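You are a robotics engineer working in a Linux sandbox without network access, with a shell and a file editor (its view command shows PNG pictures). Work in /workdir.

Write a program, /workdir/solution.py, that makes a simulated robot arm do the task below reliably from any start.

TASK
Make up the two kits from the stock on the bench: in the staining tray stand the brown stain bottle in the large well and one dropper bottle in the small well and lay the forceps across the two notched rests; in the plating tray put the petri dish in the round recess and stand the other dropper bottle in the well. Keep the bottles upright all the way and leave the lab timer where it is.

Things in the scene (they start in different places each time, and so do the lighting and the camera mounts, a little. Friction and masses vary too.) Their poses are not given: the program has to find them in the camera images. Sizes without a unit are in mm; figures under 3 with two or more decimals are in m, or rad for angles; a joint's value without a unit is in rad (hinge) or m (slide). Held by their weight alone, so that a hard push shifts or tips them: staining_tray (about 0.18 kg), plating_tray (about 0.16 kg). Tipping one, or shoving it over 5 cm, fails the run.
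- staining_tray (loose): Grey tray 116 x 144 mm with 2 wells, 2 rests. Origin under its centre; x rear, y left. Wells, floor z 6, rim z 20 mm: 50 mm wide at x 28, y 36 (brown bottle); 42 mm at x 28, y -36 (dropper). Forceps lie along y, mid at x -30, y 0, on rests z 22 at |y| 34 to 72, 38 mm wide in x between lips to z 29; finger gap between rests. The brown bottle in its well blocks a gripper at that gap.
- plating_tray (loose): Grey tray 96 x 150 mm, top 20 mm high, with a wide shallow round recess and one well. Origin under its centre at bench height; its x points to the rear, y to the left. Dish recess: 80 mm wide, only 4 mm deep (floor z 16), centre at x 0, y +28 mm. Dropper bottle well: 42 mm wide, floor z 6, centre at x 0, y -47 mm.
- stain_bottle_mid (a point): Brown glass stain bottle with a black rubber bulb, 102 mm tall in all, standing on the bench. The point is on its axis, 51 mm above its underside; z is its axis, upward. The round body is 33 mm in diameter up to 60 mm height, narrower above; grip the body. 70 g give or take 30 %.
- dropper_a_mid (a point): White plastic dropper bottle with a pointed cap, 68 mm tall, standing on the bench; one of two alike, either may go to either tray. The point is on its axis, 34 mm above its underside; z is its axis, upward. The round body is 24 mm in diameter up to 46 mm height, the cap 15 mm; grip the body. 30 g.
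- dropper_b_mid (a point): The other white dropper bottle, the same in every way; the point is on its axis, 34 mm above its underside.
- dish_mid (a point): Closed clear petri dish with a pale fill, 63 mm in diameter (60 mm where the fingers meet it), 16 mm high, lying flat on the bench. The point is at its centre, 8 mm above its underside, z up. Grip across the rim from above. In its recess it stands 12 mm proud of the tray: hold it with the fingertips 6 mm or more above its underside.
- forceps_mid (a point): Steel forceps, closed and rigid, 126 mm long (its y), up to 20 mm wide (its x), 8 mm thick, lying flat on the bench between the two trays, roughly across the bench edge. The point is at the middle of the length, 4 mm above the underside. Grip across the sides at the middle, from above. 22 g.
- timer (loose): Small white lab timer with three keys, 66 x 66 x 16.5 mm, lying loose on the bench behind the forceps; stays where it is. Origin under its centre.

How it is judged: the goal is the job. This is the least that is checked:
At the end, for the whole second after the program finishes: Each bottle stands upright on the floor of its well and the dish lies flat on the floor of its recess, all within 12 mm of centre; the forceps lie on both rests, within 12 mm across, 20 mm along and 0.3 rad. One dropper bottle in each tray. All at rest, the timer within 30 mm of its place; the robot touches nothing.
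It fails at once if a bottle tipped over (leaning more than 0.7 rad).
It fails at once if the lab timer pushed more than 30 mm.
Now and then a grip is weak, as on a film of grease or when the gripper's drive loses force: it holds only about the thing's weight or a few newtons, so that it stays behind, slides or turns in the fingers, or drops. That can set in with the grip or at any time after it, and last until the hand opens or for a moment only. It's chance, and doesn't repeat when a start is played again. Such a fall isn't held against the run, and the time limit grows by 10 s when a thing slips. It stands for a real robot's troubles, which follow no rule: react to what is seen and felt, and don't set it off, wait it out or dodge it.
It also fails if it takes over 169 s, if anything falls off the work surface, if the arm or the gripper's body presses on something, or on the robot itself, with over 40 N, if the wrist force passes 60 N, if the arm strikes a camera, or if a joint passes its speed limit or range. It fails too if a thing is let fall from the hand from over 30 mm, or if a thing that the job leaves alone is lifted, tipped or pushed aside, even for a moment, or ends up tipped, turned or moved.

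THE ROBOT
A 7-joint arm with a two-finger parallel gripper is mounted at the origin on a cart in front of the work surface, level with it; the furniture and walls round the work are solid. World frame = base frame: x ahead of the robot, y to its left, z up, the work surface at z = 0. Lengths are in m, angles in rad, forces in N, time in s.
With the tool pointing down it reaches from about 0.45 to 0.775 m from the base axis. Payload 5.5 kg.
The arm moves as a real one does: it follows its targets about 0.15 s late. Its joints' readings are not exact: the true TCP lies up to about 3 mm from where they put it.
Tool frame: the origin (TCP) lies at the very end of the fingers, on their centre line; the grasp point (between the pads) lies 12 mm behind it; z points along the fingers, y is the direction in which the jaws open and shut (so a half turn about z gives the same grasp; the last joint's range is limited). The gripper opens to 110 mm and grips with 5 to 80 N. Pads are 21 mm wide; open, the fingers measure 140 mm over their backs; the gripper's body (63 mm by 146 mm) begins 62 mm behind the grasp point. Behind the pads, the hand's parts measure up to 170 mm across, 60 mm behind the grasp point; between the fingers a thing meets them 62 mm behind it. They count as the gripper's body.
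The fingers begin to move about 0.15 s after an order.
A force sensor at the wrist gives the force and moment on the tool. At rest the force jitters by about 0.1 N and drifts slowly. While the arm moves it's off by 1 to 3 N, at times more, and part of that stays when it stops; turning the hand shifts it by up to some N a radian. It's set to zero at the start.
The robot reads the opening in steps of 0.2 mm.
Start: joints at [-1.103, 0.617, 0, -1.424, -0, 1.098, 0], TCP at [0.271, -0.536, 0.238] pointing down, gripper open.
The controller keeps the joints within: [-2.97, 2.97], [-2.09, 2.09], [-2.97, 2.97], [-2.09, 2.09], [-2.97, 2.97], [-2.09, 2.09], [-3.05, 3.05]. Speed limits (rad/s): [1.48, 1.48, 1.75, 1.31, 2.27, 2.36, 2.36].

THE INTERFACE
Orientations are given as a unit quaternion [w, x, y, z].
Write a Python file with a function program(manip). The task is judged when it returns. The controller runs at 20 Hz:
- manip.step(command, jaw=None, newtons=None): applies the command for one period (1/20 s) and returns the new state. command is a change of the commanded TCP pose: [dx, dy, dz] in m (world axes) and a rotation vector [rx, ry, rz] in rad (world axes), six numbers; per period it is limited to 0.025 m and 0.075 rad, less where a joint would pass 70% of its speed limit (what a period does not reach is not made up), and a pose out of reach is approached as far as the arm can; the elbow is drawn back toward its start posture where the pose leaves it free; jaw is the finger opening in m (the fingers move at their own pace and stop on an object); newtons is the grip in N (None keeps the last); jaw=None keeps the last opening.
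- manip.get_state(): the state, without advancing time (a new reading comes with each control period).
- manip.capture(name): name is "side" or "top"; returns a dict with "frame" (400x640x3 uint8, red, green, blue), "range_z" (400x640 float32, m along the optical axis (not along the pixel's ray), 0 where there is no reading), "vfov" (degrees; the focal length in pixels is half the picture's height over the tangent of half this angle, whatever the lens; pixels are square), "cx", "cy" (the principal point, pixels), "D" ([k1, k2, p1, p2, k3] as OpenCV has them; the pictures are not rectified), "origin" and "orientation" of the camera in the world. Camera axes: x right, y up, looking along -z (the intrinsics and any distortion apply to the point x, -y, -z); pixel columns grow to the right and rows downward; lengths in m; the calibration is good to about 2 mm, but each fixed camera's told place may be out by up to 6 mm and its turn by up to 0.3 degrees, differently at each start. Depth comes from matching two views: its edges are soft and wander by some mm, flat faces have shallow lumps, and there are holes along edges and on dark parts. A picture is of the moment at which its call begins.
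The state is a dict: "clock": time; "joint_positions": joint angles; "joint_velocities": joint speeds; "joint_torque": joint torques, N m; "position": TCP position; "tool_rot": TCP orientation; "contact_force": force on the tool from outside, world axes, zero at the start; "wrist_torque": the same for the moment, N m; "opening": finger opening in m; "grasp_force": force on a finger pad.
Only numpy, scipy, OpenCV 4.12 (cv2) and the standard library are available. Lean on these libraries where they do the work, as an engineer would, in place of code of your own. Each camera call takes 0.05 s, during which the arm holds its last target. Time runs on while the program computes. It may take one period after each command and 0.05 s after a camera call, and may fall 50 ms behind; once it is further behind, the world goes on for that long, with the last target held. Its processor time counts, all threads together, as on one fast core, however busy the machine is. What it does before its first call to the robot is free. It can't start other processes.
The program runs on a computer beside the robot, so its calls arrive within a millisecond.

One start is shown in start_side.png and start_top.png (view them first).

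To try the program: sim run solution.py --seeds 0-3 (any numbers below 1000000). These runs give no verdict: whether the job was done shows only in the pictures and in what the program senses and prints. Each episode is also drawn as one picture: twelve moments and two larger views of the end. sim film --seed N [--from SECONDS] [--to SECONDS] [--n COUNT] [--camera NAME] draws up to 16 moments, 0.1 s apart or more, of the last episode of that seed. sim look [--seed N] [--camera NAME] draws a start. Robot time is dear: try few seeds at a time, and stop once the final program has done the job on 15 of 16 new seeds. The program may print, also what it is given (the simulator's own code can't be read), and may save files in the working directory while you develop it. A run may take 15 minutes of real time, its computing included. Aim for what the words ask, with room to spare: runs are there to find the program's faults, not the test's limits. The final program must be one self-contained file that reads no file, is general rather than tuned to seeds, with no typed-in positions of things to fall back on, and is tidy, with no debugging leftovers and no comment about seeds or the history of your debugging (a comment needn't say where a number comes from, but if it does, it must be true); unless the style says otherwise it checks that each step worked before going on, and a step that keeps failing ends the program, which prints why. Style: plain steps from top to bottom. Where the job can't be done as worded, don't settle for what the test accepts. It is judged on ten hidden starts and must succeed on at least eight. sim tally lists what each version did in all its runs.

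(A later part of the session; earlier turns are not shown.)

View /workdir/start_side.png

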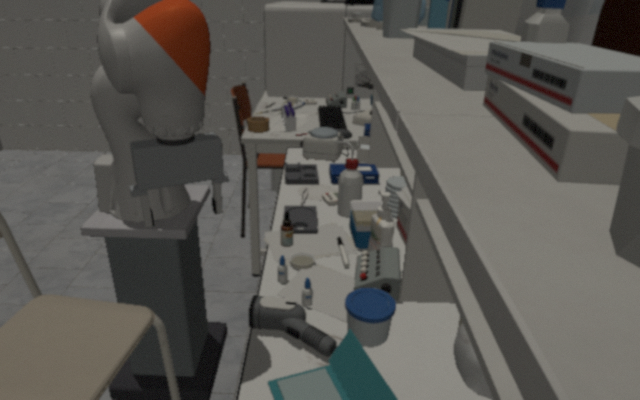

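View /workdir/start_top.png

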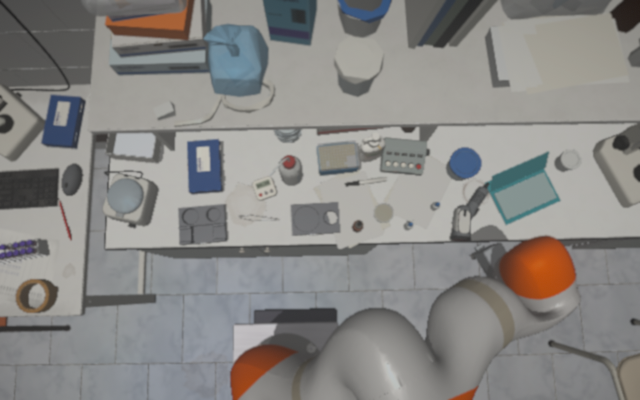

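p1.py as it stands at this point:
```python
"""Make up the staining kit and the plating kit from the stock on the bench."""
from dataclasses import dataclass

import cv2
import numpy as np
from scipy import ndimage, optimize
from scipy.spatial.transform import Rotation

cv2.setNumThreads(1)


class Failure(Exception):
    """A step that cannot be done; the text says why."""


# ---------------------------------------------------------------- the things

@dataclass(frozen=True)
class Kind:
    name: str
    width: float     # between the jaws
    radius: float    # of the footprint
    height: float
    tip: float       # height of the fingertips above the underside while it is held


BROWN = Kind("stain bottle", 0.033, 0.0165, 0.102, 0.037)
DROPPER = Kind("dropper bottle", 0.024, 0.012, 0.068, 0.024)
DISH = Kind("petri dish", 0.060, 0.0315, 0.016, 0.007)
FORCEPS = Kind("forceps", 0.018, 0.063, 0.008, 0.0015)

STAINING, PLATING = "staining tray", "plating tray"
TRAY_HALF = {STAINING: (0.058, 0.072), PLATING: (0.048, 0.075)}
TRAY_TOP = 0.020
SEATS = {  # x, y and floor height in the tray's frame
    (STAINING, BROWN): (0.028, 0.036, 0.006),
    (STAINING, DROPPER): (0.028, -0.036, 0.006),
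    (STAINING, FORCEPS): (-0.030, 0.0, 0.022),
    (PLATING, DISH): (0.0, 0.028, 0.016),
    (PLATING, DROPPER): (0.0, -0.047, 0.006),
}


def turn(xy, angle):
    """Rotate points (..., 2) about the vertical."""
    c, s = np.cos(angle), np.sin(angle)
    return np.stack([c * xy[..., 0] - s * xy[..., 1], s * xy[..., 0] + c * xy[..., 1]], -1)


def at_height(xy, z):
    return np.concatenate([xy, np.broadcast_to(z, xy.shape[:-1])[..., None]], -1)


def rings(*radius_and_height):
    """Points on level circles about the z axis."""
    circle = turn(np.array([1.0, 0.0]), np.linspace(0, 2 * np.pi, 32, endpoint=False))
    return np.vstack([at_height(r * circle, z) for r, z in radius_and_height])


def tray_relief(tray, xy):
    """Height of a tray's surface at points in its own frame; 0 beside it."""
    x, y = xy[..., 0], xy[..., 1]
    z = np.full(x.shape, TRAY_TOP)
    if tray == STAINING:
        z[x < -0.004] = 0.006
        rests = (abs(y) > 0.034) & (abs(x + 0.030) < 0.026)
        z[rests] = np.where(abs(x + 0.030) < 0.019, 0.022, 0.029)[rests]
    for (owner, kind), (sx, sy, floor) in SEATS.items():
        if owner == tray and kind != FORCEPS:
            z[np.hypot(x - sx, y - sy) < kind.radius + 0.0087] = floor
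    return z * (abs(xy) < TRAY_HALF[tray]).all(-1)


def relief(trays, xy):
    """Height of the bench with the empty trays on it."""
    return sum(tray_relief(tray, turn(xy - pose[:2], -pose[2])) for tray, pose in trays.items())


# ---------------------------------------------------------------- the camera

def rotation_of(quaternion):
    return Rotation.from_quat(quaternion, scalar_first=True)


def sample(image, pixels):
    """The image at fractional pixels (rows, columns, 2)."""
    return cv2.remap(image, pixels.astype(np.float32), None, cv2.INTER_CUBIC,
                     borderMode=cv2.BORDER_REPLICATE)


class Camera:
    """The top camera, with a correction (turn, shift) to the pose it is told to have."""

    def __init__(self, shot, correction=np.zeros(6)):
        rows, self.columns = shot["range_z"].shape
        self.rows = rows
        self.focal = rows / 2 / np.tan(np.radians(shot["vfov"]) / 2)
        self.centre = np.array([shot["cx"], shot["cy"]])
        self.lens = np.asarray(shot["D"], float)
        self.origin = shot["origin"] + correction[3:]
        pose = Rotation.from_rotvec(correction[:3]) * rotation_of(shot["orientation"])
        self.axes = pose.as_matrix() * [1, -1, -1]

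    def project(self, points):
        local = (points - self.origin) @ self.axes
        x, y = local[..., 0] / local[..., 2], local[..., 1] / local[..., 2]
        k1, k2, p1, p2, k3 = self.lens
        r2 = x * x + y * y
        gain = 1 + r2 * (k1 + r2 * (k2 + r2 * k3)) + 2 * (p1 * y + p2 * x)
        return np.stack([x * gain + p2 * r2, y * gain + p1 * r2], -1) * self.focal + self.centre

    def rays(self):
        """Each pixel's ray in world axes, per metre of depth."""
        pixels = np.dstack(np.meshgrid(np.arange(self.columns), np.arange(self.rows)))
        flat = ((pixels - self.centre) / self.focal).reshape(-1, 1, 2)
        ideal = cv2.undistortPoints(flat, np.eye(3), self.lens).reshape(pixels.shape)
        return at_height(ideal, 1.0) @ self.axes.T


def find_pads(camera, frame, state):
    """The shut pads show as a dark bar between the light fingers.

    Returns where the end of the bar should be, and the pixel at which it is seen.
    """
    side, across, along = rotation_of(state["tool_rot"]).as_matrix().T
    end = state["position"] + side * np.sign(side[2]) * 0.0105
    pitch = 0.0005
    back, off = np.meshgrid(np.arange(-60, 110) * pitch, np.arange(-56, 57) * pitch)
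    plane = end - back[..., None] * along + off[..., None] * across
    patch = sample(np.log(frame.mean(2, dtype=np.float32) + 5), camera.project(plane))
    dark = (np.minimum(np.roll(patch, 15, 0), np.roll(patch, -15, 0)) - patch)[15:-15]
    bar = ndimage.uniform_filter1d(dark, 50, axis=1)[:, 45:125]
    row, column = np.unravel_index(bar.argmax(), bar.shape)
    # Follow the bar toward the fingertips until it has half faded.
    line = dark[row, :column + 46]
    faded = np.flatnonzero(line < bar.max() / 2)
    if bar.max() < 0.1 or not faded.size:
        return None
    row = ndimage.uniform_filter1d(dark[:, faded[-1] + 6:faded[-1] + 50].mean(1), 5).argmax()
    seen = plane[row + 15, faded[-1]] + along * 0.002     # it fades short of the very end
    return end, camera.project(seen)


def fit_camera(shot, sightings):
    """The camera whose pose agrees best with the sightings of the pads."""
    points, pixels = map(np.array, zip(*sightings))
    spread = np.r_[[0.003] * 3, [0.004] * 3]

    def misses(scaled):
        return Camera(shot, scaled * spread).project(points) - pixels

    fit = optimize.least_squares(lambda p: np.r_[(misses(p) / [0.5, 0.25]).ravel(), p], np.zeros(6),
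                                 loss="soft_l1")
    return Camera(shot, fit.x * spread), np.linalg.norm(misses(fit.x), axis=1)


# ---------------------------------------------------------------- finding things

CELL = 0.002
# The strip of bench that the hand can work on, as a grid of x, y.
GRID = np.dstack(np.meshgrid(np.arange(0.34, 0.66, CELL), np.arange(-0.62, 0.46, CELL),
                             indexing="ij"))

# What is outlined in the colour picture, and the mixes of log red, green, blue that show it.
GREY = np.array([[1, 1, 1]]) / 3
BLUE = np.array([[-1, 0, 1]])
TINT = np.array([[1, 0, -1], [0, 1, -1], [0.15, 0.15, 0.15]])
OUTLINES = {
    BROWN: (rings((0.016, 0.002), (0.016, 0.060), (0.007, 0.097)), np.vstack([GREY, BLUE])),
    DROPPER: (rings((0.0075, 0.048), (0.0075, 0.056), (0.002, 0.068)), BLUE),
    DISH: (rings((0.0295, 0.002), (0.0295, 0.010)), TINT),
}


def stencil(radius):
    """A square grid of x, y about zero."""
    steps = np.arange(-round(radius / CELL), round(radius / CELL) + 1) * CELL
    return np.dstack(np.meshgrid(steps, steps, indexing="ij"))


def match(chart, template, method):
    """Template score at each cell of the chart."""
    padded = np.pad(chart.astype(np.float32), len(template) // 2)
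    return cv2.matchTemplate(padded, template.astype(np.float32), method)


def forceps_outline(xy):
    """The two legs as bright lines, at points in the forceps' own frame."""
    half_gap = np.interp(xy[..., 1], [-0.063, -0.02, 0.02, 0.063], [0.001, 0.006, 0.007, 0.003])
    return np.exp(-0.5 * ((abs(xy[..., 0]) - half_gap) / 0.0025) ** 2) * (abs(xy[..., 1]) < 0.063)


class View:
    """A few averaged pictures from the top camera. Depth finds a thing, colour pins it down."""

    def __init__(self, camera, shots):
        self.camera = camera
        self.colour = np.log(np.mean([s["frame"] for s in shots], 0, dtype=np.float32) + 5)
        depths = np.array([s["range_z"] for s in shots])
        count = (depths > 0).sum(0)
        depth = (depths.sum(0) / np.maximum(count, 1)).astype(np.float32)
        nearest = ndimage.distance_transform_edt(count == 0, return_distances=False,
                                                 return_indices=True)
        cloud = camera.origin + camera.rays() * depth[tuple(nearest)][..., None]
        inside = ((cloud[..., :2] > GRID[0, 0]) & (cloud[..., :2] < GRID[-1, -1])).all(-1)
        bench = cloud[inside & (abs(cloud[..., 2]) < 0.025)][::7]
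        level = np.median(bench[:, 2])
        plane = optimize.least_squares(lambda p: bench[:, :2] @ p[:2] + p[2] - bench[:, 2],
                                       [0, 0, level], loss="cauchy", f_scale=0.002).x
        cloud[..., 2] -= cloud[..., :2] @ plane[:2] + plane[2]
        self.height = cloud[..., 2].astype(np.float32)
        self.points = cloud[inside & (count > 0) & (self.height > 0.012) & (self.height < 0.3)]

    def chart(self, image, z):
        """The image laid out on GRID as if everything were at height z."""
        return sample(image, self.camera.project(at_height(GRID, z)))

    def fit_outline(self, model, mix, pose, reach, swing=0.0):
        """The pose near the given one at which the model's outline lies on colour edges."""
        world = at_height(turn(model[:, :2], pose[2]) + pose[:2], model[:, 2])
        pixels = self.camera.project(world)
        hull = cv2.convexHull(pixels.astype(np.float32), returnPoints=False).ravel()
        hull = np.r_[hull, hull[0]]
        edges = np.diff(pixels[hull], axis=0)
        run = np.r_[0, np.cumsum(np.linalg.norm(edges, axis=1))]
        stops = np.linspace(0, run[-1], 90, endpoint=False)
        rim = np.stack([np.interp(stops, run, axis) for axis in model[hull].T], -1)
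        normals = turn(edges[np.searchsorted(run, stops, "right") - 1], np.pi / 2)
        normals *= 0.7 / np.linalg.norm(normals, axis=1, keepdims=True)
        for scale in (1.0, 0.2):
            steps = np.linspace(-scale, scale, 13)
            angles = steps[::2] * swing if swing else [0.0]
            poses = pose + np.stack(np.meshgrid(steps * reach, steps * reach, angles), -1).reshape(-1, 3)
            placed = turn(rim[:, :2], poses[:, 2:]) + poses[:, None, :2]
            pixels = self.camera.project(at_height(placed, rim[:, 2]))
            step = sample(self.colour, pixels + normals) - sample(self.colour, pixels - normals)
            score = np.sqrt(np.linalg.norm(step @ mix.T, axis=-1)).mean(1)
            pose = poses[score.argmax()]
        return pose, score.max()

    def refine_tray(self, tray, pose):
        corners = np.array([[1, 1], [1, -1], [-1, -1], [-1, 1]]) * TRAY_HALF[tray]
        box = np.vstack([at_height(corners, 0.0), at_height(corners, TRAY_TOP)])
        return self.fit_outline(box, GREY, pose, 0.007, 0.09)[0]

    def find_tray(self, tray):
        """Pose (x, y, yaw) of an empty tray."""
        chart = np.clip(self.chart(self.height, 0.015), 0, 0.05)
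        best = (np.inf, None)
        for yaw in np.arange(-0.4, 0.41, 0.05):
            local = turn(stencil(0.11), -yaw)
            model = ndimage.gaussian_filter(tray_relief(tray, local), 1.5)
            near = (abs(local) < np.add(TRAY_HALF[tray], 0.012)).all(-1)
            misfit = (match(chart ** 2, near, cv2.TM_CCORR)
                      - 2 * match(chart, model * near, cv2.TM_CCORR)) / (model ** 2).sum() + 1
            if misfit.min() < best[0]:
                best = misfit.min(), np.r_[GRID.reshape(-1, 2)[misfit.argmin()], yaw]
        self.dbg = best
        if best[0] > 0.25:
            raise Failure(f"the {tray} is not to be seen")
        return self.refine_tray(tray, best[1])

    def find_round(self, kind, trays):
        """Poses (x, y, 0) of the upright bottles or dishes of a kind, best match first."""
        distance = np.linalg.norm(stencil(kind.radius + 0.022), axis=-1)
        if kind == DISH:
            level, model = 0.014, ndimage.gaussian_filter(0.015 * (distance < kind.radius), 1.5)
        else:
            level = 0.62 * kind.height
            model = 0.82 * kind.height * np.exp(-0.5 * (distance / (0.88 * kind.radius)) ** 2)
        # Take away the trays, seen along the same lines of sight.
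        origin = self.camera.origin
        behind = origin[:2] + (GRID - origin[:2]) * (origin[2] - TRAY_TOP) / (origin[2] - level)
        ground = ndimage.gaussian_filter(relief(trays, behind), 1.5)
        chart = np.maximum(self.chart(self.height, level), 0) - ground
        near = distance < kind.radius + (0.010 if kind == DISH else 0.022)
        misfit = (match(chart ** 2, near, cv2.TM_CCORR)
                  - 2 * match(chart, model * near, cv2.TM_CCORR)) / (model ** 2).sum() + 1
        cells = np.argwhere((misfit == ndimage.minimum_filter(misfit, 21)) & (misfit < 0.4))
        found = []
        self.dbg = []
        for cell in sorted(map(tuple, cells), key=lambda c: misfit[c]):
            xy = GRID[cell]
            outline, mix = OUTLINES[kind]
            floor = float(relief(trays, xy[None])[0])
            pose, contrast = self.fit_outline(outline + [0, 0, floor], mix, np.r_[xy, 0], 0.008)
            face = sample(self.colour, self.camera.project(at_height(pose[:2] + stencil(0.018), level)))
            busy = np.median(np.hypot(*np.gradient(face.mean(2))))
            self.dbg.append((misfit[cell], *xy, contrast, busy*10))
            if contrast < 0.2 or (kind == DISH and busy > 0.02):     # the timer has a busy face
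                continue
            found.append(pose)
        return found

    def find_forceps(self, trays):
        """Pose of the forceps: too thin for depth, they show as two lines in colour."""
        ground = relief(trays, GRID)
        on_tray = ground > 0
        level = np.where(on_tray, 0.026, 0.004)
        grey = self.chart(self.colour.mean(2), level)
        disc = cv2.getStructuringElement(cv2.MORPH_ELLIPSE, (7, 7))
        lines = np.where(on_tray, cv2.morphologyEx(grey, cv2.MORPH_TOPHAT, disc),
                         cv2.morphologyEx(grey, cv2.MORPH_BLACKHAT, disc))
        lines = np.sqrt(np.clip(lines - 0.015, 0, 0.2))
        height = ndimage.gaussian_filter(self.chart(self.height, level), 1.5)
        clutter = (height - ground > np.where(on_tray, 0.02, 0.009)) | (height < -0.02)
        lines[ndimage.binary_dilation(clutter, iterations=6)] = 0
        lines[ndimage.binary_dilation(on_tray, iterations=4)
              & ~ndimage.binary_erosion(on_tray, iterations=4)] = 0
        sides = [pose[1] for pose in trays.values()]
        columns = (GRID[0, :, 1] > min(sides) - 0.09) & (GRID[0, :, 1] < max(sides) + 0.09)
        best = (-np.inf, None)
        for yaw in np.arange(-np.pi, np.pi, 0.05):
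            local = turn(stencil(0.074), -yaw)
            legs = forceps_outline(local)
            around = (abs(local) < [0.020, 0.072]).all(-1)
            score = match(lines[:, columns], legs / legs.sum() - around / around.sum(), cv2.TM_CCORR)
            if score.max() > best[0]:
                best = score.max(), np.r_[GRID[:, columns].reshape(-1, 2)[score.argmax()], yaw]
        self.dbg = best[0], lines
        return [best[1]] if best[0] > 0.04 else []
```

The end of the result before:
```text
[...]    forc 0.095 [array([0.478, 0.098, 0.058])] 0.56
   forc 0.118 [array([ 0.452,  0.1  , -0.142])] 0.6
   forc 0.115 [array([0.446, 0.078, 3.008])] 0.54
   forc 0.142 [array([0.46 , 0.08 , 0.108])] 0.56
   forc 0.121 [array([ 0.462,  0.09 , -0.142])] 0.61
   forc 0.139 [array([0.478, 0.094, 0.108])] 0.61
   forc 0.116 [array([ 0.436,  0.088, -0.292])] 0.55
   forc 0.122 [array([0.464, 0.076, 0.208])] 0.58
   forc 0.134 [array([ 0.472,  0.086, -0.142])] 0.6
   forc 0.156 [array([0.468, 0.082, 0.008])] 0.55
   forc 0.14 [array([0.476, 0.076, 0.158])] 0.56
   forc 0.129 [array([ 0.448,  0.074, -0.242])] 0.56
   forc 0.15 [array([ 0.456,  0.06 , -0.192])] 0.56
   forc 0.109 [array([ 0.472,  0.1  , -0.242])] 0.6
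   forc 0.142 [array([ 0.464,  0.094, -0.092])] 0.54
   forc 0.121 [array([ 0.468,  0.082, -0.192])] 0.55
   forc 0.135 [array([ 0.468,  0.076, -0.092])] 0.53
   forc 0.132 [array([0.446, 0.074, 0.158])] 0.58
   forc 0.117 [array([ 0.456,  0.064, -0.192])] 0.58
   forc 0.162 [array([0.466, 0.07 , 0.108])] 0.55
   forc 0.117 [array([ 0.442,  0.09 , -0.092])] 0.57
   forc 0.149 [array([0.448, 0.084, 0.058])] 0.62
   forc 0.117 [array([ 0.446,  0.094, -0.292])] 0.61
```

```bash
cd /workdir; python3 - <<'E'
s=open('p1.py').read()
s=s.replace("(misfit < 0.4)","(misfit < WORST_MISFIT[kind])").replace('''

def stencil''','''WORST_MISFIT = {BROWN: 0.27, DROPPER: 0.33, DISH: 0.40}


def stencil''').replace("best[0] > 0.04","best[0] > 0.05")
open('p1.py','w').write(s)
E
cat > p2.py <<'E'


# ---------------------------------------------------------------- the arm

PERIOD = 0.05
TRAVEL_Z = 0.135     # the empty hand passes over everything it handles at this height
LANE_X = 0.45        # and along this line, in reach yet clear of the shelf
GRIP = 20.0


def pointing(yaw, tilt=0.0):
    """Tool pointing down with the jaws along x, tilted about the jaws' line, then yawed."""
    down = Rotation.from_matrix([[0, 1, 0], [1, 0, 0], [0, 0, -1]])
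    return Rotation.from_euler("xz", [tilt, yaw]) * down


class Arm:
    def __init__(self, manip):
        self.manip = manip
        self.state = manip.get_state()
        self.position = self.state["position"].copy()      # as commanded
        self.rotation = rotation_of(self.state["tool_rot"])
        self.home = self.position.copy(), self.rotation
        self.bench_z = 0.0     # what the arm reads with its fingertips on the bench

    def step(self, shift=np.zeros(3), spin=np.zeros(3), jaw=None):
        self.state = self.manip.step(np.r_[shift, spin], jaw, GRIP)
        self.position = self.position + shift
        self.rotation = Rotation.from_rotvec(spin) * self.rotation

    def wait(self, seconds):
        for _ in range(round(seconds / PERIOD)):
            self.step()

    def glide(self, position, rotation=None, speed=0.35, jaw=None, stop=None):
        """Straight, eased move. If stop() turns true it brakes and returns False."""
        shift = np.asarray(position) - self.position
        spin = np.zeros(3) if rotation is None else (rotation * self.rotation.inv()).as_rotvec()
        length = np.linalg.norm(shift)
        seconds = max(1.5 * length / speed, 1.5 * np.linalg.norm(spin) / 1.1, np.sqrt(6 * length / 1.2))
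        t = np.linspace(0, 1, int(seconds / PERIOD) + 2)
        for share in np.diff(t * t * (3 - 2 * t)):
            self.step(shift * share, spin * share, jaw)
            if stop and stop():
                for fade in (0.75, 0.5, 0.25):
                    self.step(shift * share * fade, spin * share * fade)
                return False
        return True

    def settle(self):
        """Wait for the arm to come to rest, and take its pose as the commanded one."""
        self.wait(0.25)
        for _ in range(20):
            if abs(self.state["joint_velocities"]).max() < 0.01:
                break
            self.step()
        self.position = self.state["position"].copy()
        self.rotation = rotation_of(self.state["tool_rot"])

    def move(self, position, rotation=None, **how):
        """Glide, then make up for whatever the joints' speed limits cut off."""
        rotation = self.rotation if rotation is None else rotation
        for _ in range(3):
            if not self.glide(position, rotation, **how):
                return False
            self.settle()
            if (np.linalg.norm(self.position - position) < 0.001
                    and (rotation * self.rotation.inv()).magnitude() < 0.01):
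                return True
        raise Failure(f"the arm cannot reach {np.round(position, 3)}")

    def feel_down(self, lowest, speed, newtons):
        """Lower the hand until it meets something. Returns the height of contact, or None."""
        forces = []
        while self.state["position"][2] > lowest + 0.0002 and len(forces) < 200:
            self.step(np.array([0, 0, -np.clip(self.position[2] - lowest, 0, speed * PERIOD)]))
            forces.append(self.state["contact_force"][2])
            if forces[-1] - np.median(forces[-12:]) > newtons:
                contact = self.state["position"][2]
                self.step(np.array([0, 0, contact - self.position[2]]))
                self.wait(0.2)
                return contact
        return None

    def jaws(self, opening, speed=0.06):
        """Move the fingers gently; they stop on what is between them."""
        start = self.state["opening"]
        for width in np.linspace(start, opening, int(abs(opening - start) / speed / PERIOD) + 2):
            self.step(jaw=width)
        self.wait(0.3)

    def pictures(self, count):
        shots = [self.manip.capture("top") for _ in range(count)]
        self.state = self.manip.get_state()
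        return shots

    def go_home(self):
        """Rise and withdraw to the start pose, where the arm hides nothing on the bench."""
        self.glide([*self.position[:2], max(self.position[2], TRAVEL_Z)])
        self.along_lane(self.home[0], self.home[1])
        self.move(*self.home)

    def along_lane(self, position, rotation, jaw=None):
        """Go between the start pose and the far part of the bench without nearing the base."""
        if max(self.position[1], position[1]) > -0.2 > min(self.position[1], position[1]):
            half = (rotation * self.rotation.inv()).as_rotvec() / 2
            self.glide([LANE_X, -0.28, TRAVEL_Z + 0.01], Rotation.from_rotvec(half) * self.rotation,
                       jaw=jaw)


# ---------------------------------------------------------------- room for the hand

def open_width(kind):
    return kind.width + 0.028


def obstacles(view, things, moved):
    """Points on all that stands on the bench, except the thing (kind, pose) being moved."""
    kind, pose = moved
    origin = view.camera.origin
    points = view.points
    # Depth smears a thing's edge along the line of sight, and blunts the bottles' tops.
    for other, (x, y, _) in things:
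        if other != FORCEPS:
            sight = origin[:2] + (points[:, :2] - origin[:2]) * (
                (origin[2] - other.height / 2) / (origin[2] - points[:, 2:]))
            points = points[np.linalg.norm(sight - [x, y], axis=1) > other.radius + 0.022]
    models = [rings((other.radius, 0.62 * other.height + 0.006), (0.009, other.height + 0.006))
              + [*where[:2], 0] for other, where in things if other != FORCEPS and where is not pose]
    return np.vstack([points] + models)


def clearance(points, position, yaw, opening):
    """Least distance from the points to the fingers and the hand's body coming down to a pose."""
    local = abs(turn(points[:, :2] - position[:2], -yaw))
    gaps = []
    for half, above in (((opening / 2 + 0.015, 0.0105), 0.0), ((0.085, 0.0315), 0.074)):
        outside = np.maximum(np.c_[local - half, position[2] + above - points[:, 2]], 0)
        gaps.append(np.linalg.norm(outside, axis=1).min(initial=1.0))
    return min(gaps)


def freest_yaw(points, position, opening):
    """The direction of the jaws that leaves most room; along x if there is plenty."""
    points = points[points[:, 2] > position[2] + 0.004]
    yaws = np.radians(np.arange(-45, 135, 7.5))
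    room = [min(clearance(points, position, yaw, opening), 0.025) - 0.002 * abs(yaw) for yaw in yaws]
    return yaws[np.argmax(room)]


def carry_height(points, kind, start, goal):
    """Lowest height of the thing's underside at which it and the hand clear the way."""
    way = goal - start
    share = np.clip((points[:, :2] - start) @ way / max(way @ way, 1e-6), 0, 1)
    off = np.linalg.norm(points[:, :2] - start - share[:, None] * way, axis=1)
    under_thing = points[off < kind.radius + 0.028, 2].max(initial=0.029)
    under_hand = points[off < 0.095, 2].max(initial=0.0) - 0.074 - kind.tip
    return min(max(under_thing, under_hand), 0.108) + 0.018


# ---------------------------------------------------------------- the steps

def calibrate(arm):
    """Show the shut fingers to the top camera along the bench, and fit the camera's pose."""
    shot = arm.pictures(1)[0]
    told = Camera(shot)
    showing = pointing(0.15, 0.9)
    arm.glide([LANE_X - 0.02, -0.32, 0.19], pointing(0.15, 0.45), jaw=0.0)
    sightings = []
    for y in np.linspace(-0.3, 0.21, 7):
        arm.glide([LANE_X, y, 0.14], showing, speed=0.2)
        arm.settle()
        sightings.append(find_pads(told, arm.pictures(1)[0]["frame"], arm.state))
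    arm.glide([LANE_X, 0.1, 0.15], pointing(0.0))
    sightings = [s for s in sightings if s is not None]
    if len(sightings) < 4:
        raise Failure("the top camera does not see the fingers")
    camera, misses = fit_camera(shot, sightings)
    print("cal", misses.round(2))
    if np.median(misses) > 1.0:
        raise Failure("the sightings of the fingers do not agree")
    return camera


class Bench:
    """What is where, as last seen."""

    def __init__(self, camera, shots):
        self.camera = camera
        view = View(camera, shots)
        self.trays = {tray: view.find_tray(tray) for tray in TRAY_HALF}
        self.read(view)

    def read(self, view):
        self.view = view
        self.things = [(kind, pose) for kind, count in ((BROWN, 1), (DROPPER, 2), (DISH, 1))
                       for pose in view.find_round(kind, self.trays)[:count]]
        self.things += [(FORCEPS, pose) for pose in view.find_forceps(self.trays)]

    def look(self, arm):
        arm.go_home()
        shots = arm.pictures(5)
        LOG['views'].append(shots)
        view = View(self.camera, shots)
        self.trays = {tray: view.refine_tray(tray, pose) for tray, pose in self.trays.items()}
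        self.read(view)

    def seat(self, tray, kind):
        """Pose (x, y, yaw) and floor height of a thing's place in a tray."""
        x, y, floor = SEATS[tray, kind]
        pose = self.trays[tray]
        return pose + [*turn(np.array([x, y]), pose[2]), 0], floor

    def sits_in(self, tray, kind, pose):
        seat, _ = self.seat(tray, kind)
        across, along = turn(pose[:2] - seat[:2], -seat[2])
        if kind == FORCEPS:
            return abs(across) < 0.010 and abs(along) < 0.014 and abs(np.sin(pose[2] - seat[2])) < 0.2
        return np.hypot(across, along) < 0.010

    def filled(self, tray, kind):
        return any(k == kind and self.sits_in(tray, kind, pose) for k, pose in self.things)

    def loose(self):
        """The things not yet in a seat, from the trays' end of the bench onward."""
        things = [(kind, pose) for kind, pose in self.things
                  if not any(k == kind and self.sits_in(tray, k, pose) for tray, k in SEATS)]
        return sorted(things, key=lambda thing: -thing[1][1])


def jaw_yaw(yaw):
    """The same grasp within the last joint's range."""
    return (yaw + np.pi / 4) % np.pi - np.pi / 4


def pick(arm, bench, kind, pose, points):
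    """Close the fingers on a thing. Returns whether they hold it."""
    footprint = rings((0.8 * kind.radius, 0))[:, :2]
    if kind == FORCEPS:
        footprint = turn(np.linspace([0, -0.055], [0, 0.055], 12), pose[2])
    floor = relief(bench.trays, footprint + pose[:2]).max()
    grasp = np.r_[pose[:2], arm.bench_z + floor + kind.tip]
    yaw = jaw_yaw(pose[2]) if kind == FORCEPS else freest_yaw(points, grasp, open_width(kind))
    above = np.r_[pose[:2], TRAVEL_Z]
    arm.along_lane(above, pointing(yaw), jaw=open_width(kind))
    arm.move(above, pointing(yaw), jaw=open_width(kind))
    say(arm, 'pick', kind.name, pose.round(4), floor, 'yaw', round(yaw, 2), 'room', round(clearance(points, grasp, yaw, open_width(kind)), 3))
    pushed = arm.state["contact_force"][2] + 5.0
    if not arm.move(grasp + [0, 0, 0.006 * (kind == FORCEPS)], speed=0.12,
                    stop=lambda: arm.state["contact_force"][2] > pushed):
        say(arm, 'bumped')
        return None
    if kind == FORCEPS:
        # They are so thin that the fingertips have to feel for the bench.
        contact = arm.feel_down(grasp[2] - (0.007 if floor == 0 else 0), 0.005, 1.5)
        say(arm, 'bench', contact)
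        if contact is not None:
            arm.bench_z = contact if floor == 0 else arm.bench_z
            arm.glide([*pose[:2], contact + kind.tip])
    arm.jaws(max(kind.width - 0.012, 0.0))
    arm.step(jaw=0.0)
    arm.wait(0.25)
    say(arm, 'closed')
    return floor


def say(arm, *a):
    s = arm.state
    print(f"{s['clock']:.1f}", *a, '| z %.4f open %.4f grip %.1f' % (s['position'][2], s['opening'], s['grasp_force']), s['contact_force'].round(1))


def transfer(arm, bench, tray, kind, pose):
    """One attempt to take a thing to its seat."""
    points = obstacles(bench.view, bench.things, (kind, pose))
    seat, floor = bench.seat(tray, kind)
    if pick(arm, bench, kind, pose, points) is None:
        return
    width = arm.state["opening"]
    if abs(width - kind.width) > 0.006:
        say(arm, 'missed')
        arm.jaws(open_width(kind))
        return
    lost = lambda: arm.state["opening"] < width - 0.004
    release = width + 0.014
    goal = np.r_[seat[:2], arm.bench_z + floor + kind.tip]
    yaw = jaw_yaw(seat[2]) if kind == FORCEPS else freest_yaw(points, goal, release)
    height = arm.bench_z + kind.tip + carry_height(points, kind, pose[:2], seat[:2])
    say(arm, 'carry', round(height, 3), 'yaw', round(yaw, 2), 'room', round(clearance(points, goal, yaw, release), 3))
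    ok = (arm.glide(np.r_[pose[:2], height], speed=0.12, stop=lost)
          and arm.move(np.r_[seat[:2], height], pointing(yaw), speed=0.25, stop=lost)
          and arm.move(goal + [0, 0, 0.02 if floor < 0.01 else 0.012], speed=0.1, stop=lost))
    if not ok:
        say(arm, 'LOST')
        arm.jaws(release)
        return
    contact = arm.feel_down(goal[2] - 0.003, 0.012, 1.5)
    say(arm, 'contact', contact and round(contact - goal[2], 4))
    arm.jaws(release, speed=0.04)
    arm.glide(arm.position + [0, 0, 0.03], speed=0.1)


def fill(arm, bench, tray, kind):
    """Put a thing of this kind in its seat, and see that it is there."""
    for _ in range(4):
        candidates = [pose for k, pose in bench.loose() if k == kind]
        if not candidates:
            raise Failure(f"no {kind.name} is to be seen for the {tray}")
        transfer(arm, bench, tray, kind, candidates[0])
        bench.look(arm)
        seat = bench.seat(tray, kind)[0]
        say(arm, 'seen', [((p - seat) * 1000).round(1).tolist() for k, p in bench.things if k == kind], bench.filled(tray, kind))
        if bench.filled(tray, kind):
            return
    raise Failure(f"the {kind.name} would not go into the {tray}")


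LOG = {'views': [], 'states': []}


def run(manip):
    arm = Arm(manip)
    first_shots = arm.pictures(6)
    LOG['views'].append(first_shots)
    camera = calibrate(arm)
    LOG['camera'] = camera.origin, camera.axes
    bench = Bench(camera, first_shots)
    print(bench.trays)
    fill(arm, bench, STAINING, FORCEPS)
    for kind, _ in bench.loose():
        free = [tray for tray, k in SEATS if k == kind and not bench.filled(tray, kind)]
        fill(arm, bench, max(free, key=lambda tray: bench.trays[tray][1]), kind)
    say(arm, 'done', [bench.filled(*s) for s in SEATS])


def program(manip):
    import pickle
    class Spy:
        def __getattr__(self, n): return getattr(manip, n)
        def step(self, *a):
            s = manip.step(*a); LOG['states'].append(s); return s
    try:
        run(Spy())
    except Failure as why:
        print("Stopped:", why)
    finally:
        n = round(LOG['views'][0][0]['origin'][2] * 1e5); print('log', n)
        pickle.dump(LOG, open('data/r%d.pkl' % n, 'wb'))
E
cat p1.py p2.py > dev.py; sim run dev.py --seeds 11
```

```text
seed 11: ran (78.33 s, 1.72 s of it while the program computed)
  peaks (forces smoothed over 0.04 s; joint_speed as a share of its limit): {'wrist_N': 32.35, 'joint_speed': 0.6}
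  printed:
    cal [0.35 0.35 2.29 0.26 0.56 0.34 0.58]
    {'staining tray': array([ 0.4547    ,  0.24446667, -0.118     ]), 'plating tray': array([ 0.4553    , -0.06743333, -0.094     ])}
    12.2 pick forceps [ 0.444   0.09   -0.1916] 0.0 yaw -0.19 room 0.056 | z 0.1350 open 0.0460 grip 0.0 [-0.1  0.   0.2]
    16.0 bench 0.0001638245875013565 | z 0.0002 open 0.0460 grip 3.5 [-1.3 -0.4  7.3]
    17.4 closed | z 0.0016 open 0.0163 grip 19.9 [-0.1 -0.2 -0. ]
    17.4 carry 0.049 yaw -0.12 room 0.006 | z 0.0016 open 0.0163 grip 19.9 [-0.1 -0.2 -0. ]
    21.6 contact -0.0013 | z 0.0222 open 0.0163 grip 20.0 [-1.6 -1.   8.2]
    27.7 seen [[0.6, 3.8, 26.4]] True | z 0.2373 open 0.0303 grip 0.0 [-0.  -0.   0.1]
    30.0 pick dropper bottle [ 0.4667 -0.2289  0.    ] 0.0 yaw 0.0 room 0.044 | z 0.1350 open 0.0520 grip 0.0 [-0.3  0.   0.1]
    33.0 closed | z 0.0241 open 0.0235 grip 20.0 [-0.1 -0.2  0.2]
    33.0 carry 0.071 yaw 0.0 room 0.005 | z 0.0241 open 0.0235 grip 20.0 [-0.1 -0.2  0.2]
    39.4 contact -0.0011 | z 0.0287 open 0.0235 grip 20.0 [-0.2 -0.1  0.2]
    45.2 seen [[-14.1, -591.5, 118.0], [2.2, 1.8, 118.0]] True | z 0.2372 open 0.0375 grip 0.0 [-0.3 -0.3  0.1]
    48.1 pick petri dish [ 0.4373 -0.3136  0.    ] 0.0 yaw 0.0 room 0.033 | z 0.1351 open 0.0880 grip 0.0 [-0.5 -0.1  0.3]
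    51.3 closed | z 0.0072 open 0.0593 grip 20.0 [-0.4  0.1  0.3]
    51.3 carry 0.054 yaw 0.0 room 0.004 | z 0.0072 open 0.0593 grip 20.0 [-0.4  0.1  0.3]
    56.0 contact -0.0012 | z 0.0216 open 0.0595 grip 20.0 [-0.3 -0.1 -0. ]
    60.9 seen [[-0.7, 1.3, 94.0]] True | z 0.2372 open 0.0733 grip 0.0 [-0.3  0.1  0.2]
    63.6 pick dropper bottle [ 0.4647 -0.3859  0.    ] 0.0 yaw 0.0 room 0.04 | z 0.1351 open 0.0520 grip 0.0 [-0.3  0.   0.1]
    66.6 closed | z 0.0242 open 0.0235 grip 20.0 [-0.3 -0.1  0.4]
    66.6 carry 0.071 yaw 0.0 room 0.011 | z 0.0242 open 0.0235 grip 20.0 [-0.3 -0.1  0.4]
    71.9 contact -0.0011 | z 0.0289 open 0.0235 grip 20.0 [-1.7  0.3  7.3]
    76.7 seen [[29.8, 321.8, 94.0]] False | z 0.2372 open 0.0375 grip 0.0 [-0.2  0.1  0.3]
    Stopped: no dropper bottle is to be seen for the plating tray
    log 145946
seed 11 drawn, picture: /workdir/pics/film_36_11.png
1 run
```

View /workdir/pics/film_36_11.png

```bash
cd /workdir; cat > t3.py <<'E'
import pickle,sys,importlib
M=importlib.import_module(sys.argv[2] if len(sys.argv)>2 else 'dev'); globals().update(vars(M))
np.set_printoptions(precision=3,suppress=True,linewidth=200)
d=pickle.load(open(f'data/r{sys.argv[1]}.pkl','rb'))
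c=Camera(d['views'][0][0]); c.origin,c.axes=d['camera']
b=Bench(c,d['views'][0]); rows=[]
for cs in d['views']:
    v=View(c,cs); b.read(v); print()
    for k in(BROWN,DROPPER,DISH): v.find_round(k,b.trays); print('  ',k.name[:5],[np.array(x).round(2).tolist() for x in getattr(v,'dbg',[])[:3]])
    o=c.project(np.array([.58,.35,0])).astype(int); Z=3.2
    s=np.s_[o[1]:o[1]+66,o[0]:o[0]+290]
    im=cv2.resize(cs[0]['frame'][s][...,::-1],None,fx=Z,fy=Z,interpolation=cv2.INTER_CUBIC)
    h=cv2.resize(cv2.applyColorMap(np.clip((v.height[s]+.01)/.1*255,0,255).astype('u1'),cv2.COLORMAP_TURBO),None,fx=Z,fy=Z)
    for k,p in b.things:
        m=OUTLINES[k][0] if k in OUTLINES else np.array([[.012,.063,0],[-.012,.063,0],[-.012,-.05,0],[0,-.063,0],[.012,-.05,0]])
        px=((c.project(at_height(turn(m[:,:2],p[2])+p[:2],m[:,2]+relief(b.trays,p[None,:2])[0]))-o+.5)*Z-.5).round().astype('i4')
        cv2.polylines(im,[cv2.convexHull(px)],True,(0,255,0))
    rows.append(np.hstack([im,h]))
cv2.imwrite('pics/m.png',np.vstack(rows))
E
python3 t3.py 145946; python3 -c "
import pickle,numpy as np
S=pickle.load(open('data/r145946.pkl','rb'))['states']
for s in S:
  if 15.4<s['clock']<16.3 or 21.1<s['clock']<22 or 38.9<s['clock']<39.8 or 55.5<s['clock']<56.2: print(round(s['clock'],2),round(s['position'][2]*1e3,2),s['contact_force'].round(1),round(s['grasp_force'],1))
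"
```

View /workdir/pics/m.png

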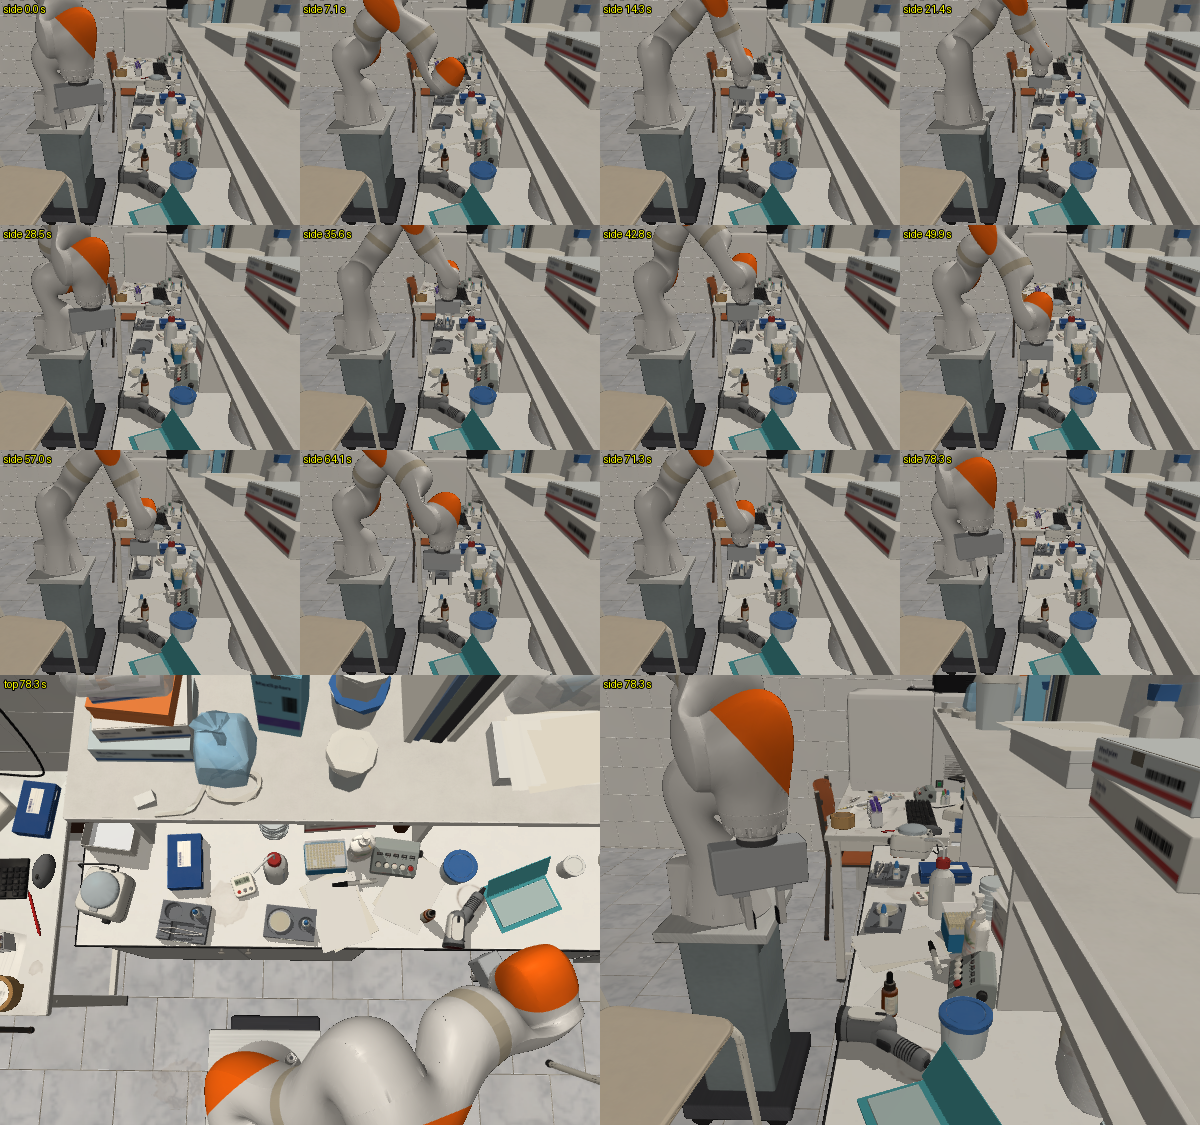

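```text

   stain [[0.2, 0.48, -0.47, 0.63, 1.23]]
   dropp [[0.06, 0.46, -0.38, 0.47, 0.59], [0.13, 0.46, -0.23, 0.5, 0.57]]
   petri [[0.08, 0.44, -0.31, 0.28, 0.01], [0.13, 0.57, 0.07, 0.28, 0.63], [0.32, 0.57, -0.23, 0.18, 0.01]]

   stain [[0.24, 0.48, -0.47, 0.63, 1.23]]
   dropp [[0.07, 0.46, -0.38, 0.47, 0.59], [0.12, 0.46, -0.23, 0.49, 0.56]]
   petri [[0.06, 0.44, -0.31, 0.28, 0.01], [0.14, 0.57, 0.07, 0.28, 0.63], [0.35, 0.57, -0.22, 0.18, 0.01]]

   stain [[0.21, 0.48, -0.47, 0.63, 1.24]]
   dropp [[0.09, 0.46, -0.38, 0.47, 0.59], [0.14, 0.48, 0.2, 0.56, 0.67]]
   petri [[0.07, 0.44, -0.31, 0.28, 0.01], [0.13, 0.57, 0.07, 0.28, 0.62], [0.37, 0.57, -0.22, 0.17, 0.02]]

   stain [[0.19, 0.48, -0.47, 0.63, 1.23]]
   dropp [[0.09, 0.46, -0.38, 0.47, 0.58], [0.13, 0.48, 0.2, 0.57, 0.67]]
   petri [[0.07, 0.46, -0.04, 0.39, 0.01], [0.13, 0.57, 0.07, 0.28, 0.63], [0.31, 0.57, -0.23, 0.17, 0.01]]

   stain [[0.21, 0.47, -0.47, 0.63, 1.22]]
   dropp [[0.13, 0.48, 0.2, 0.57, 0.67]]
   petri [[0.06, 0.46, -0.04, 0.39, 0.01], [0.13, 0.57, 0.07, 0.28, 0.63], [0.33, 0.57, -0.23, 0.18, 0.01]]
15.45 1.65 [-0.2 -0.3  0.2] 0.0
15.5 1.4 [-0.2 -0.   0.2] 0.0
15.55 1.16 [-0.1  0.2  0.2] 0.0
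15.6 0.91 [-0.1  0.2  0.3] 0.0
15.65 0.66 [0.1 0.2 0.4] 0.0
15.7 0.4 [-0.1  0.   0.4] 0.0
15.75 0.16 [-1.  -0.7 12. ] 5.9
15.8 0.08 [-3.  -1.1 26.7] 13.2
15.85 0.11 [-2.9 -1.1 21.4] 10.5
15.9 0.17 [-2.2 -0.9 12.8] 6.3
15.95 0.18 [-1.6 -0.7  9. ] 4.4
16.0 0.19 [-1.3 -0.4  7.3] 3.5
16.05 0.19 [-1.2 -0.2  6.2] 2.9
16.1 0.31 [-0.   0.2 -0.2] 0.0
16.15 0.66 [-0.1  0.   0.2] 0.0
16.2 1.09 [-0.  -0.   0.4] 0.0
16.25 1.35 [ 0.1 -0.1  0.1] 0.0
21.15 24.77 [ 0.1 -0.2  0.4] 19.9
21.2 24.18 [0.3 0.1 0.1] 19.9
21.25 23.56 [0.1 0.3 0.1] 19.9
21.3 22.96 [ 0.3 -0.   0.2] 19.9
21.35 22.38 [-1.7 -1.2 11.8] 20.0
21.4 22.03 [-6.7 -4.2 34.8] 20.1
21.45 21.99 [-6.  -3.7 29.3] 20.1
21.5 22.15 [-2.9 -1.9 16.4] 20.0
21.55 22.22 [-2.1 -1.3 10.6] 20.0
21.6 22.25 [-1.6 -1.   8.2] 20.0
21.65 22.27 [-1.3 -0.5  7. ] 20.0
21.7 22.29 [-1.3 -0.6  6.6] 19.9
21.75 22.29 [-1.1 -0.5  6.3] 19.9
21.8 22.29 [-1.  -0.6  6.4] 15.4
21.85 22.25 [-0.3 -0.1  0.3] 0.0
21.9 22.2 [-0.2  0.   0.2] 0.0
21.95 22.19 [-0.1 -0.   0.2] 0.0
38.92 31.45 [ 0.1 -0.1 -0.1] 20.0
38.98 30.86 [-0.3 -0.1 -0. ] 20.0
39.02 30.26 [-0.1 -0.2 -0.1] 20.0
39.08 29.66 [-0.1 -0.4  0.1] 20.0
39.12 29.05 [-0.2 -0.4  2. ] 20.0
39.17 28.5 [-0.2  0.   1.9] 20.0
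39.23 28.26 [ 0.  -0.1  0.6] 20.0
39.27 28.4 [-0.2 -0.2  0.1] 20.0
39.33 28.59 [-0.1  0.1  0.2] 20.0
39.38 28.65 [-0.2 -0.1  0.2] 20.0
39.42 28.73 [-0.4 -0.1 -0. ] 20.0
39.48 28.76 [-0.2 -0.   0. ] 20.0
39.52 28.77 [-0.3 -0.1 -0.1] 20.0
39.58 28.77 [-0.5 -0.   0. ] 20.0
39.62 28.77 [-0.3 -0.   0.2] 0.0
39.67 28.78 [-0.3 -0.1  0.3] 0.0
39.73 28.78 [-0.3 -0.1  0.4] 0.0
39.77 28.79 [-0.4 -0.1  0.4] 0.0
55.52 24.87 [-0.5 -0.   0.2] 20.0
55.57 24.26 [-0.5 -0.   0.5] 20.0
55.62 23.65 [-0.3  0.1  0.3] 20.0
55.67 23.07 [-0.2 -0.1  0. ] 20.0
55.72 22.45 [ 0.  -0.2  0.1] 20.0
55.77 21.95 [-5.   0.6 29.9] 20.0
55.82 21.47 [-1.7  0.8  7.2] 20.0
55.87 21.27 [-4.   0.3 16.1] 20.0
55.92 21.42 [-1.4 -0.4  4.9] 20.0
55.97 21.53 [-0.3 -0.1  0.1] 20.0
56.02 21.6 [-0.3 -0.1 -0. ] 20.0
56.07 21.65 [-0.   0.1  0.2] 20.0
56.12 21.68 [-0.2 -0.   0.2] 20.0
56.17 21.68 [-0.3 -0.   0.1] 20.0
```

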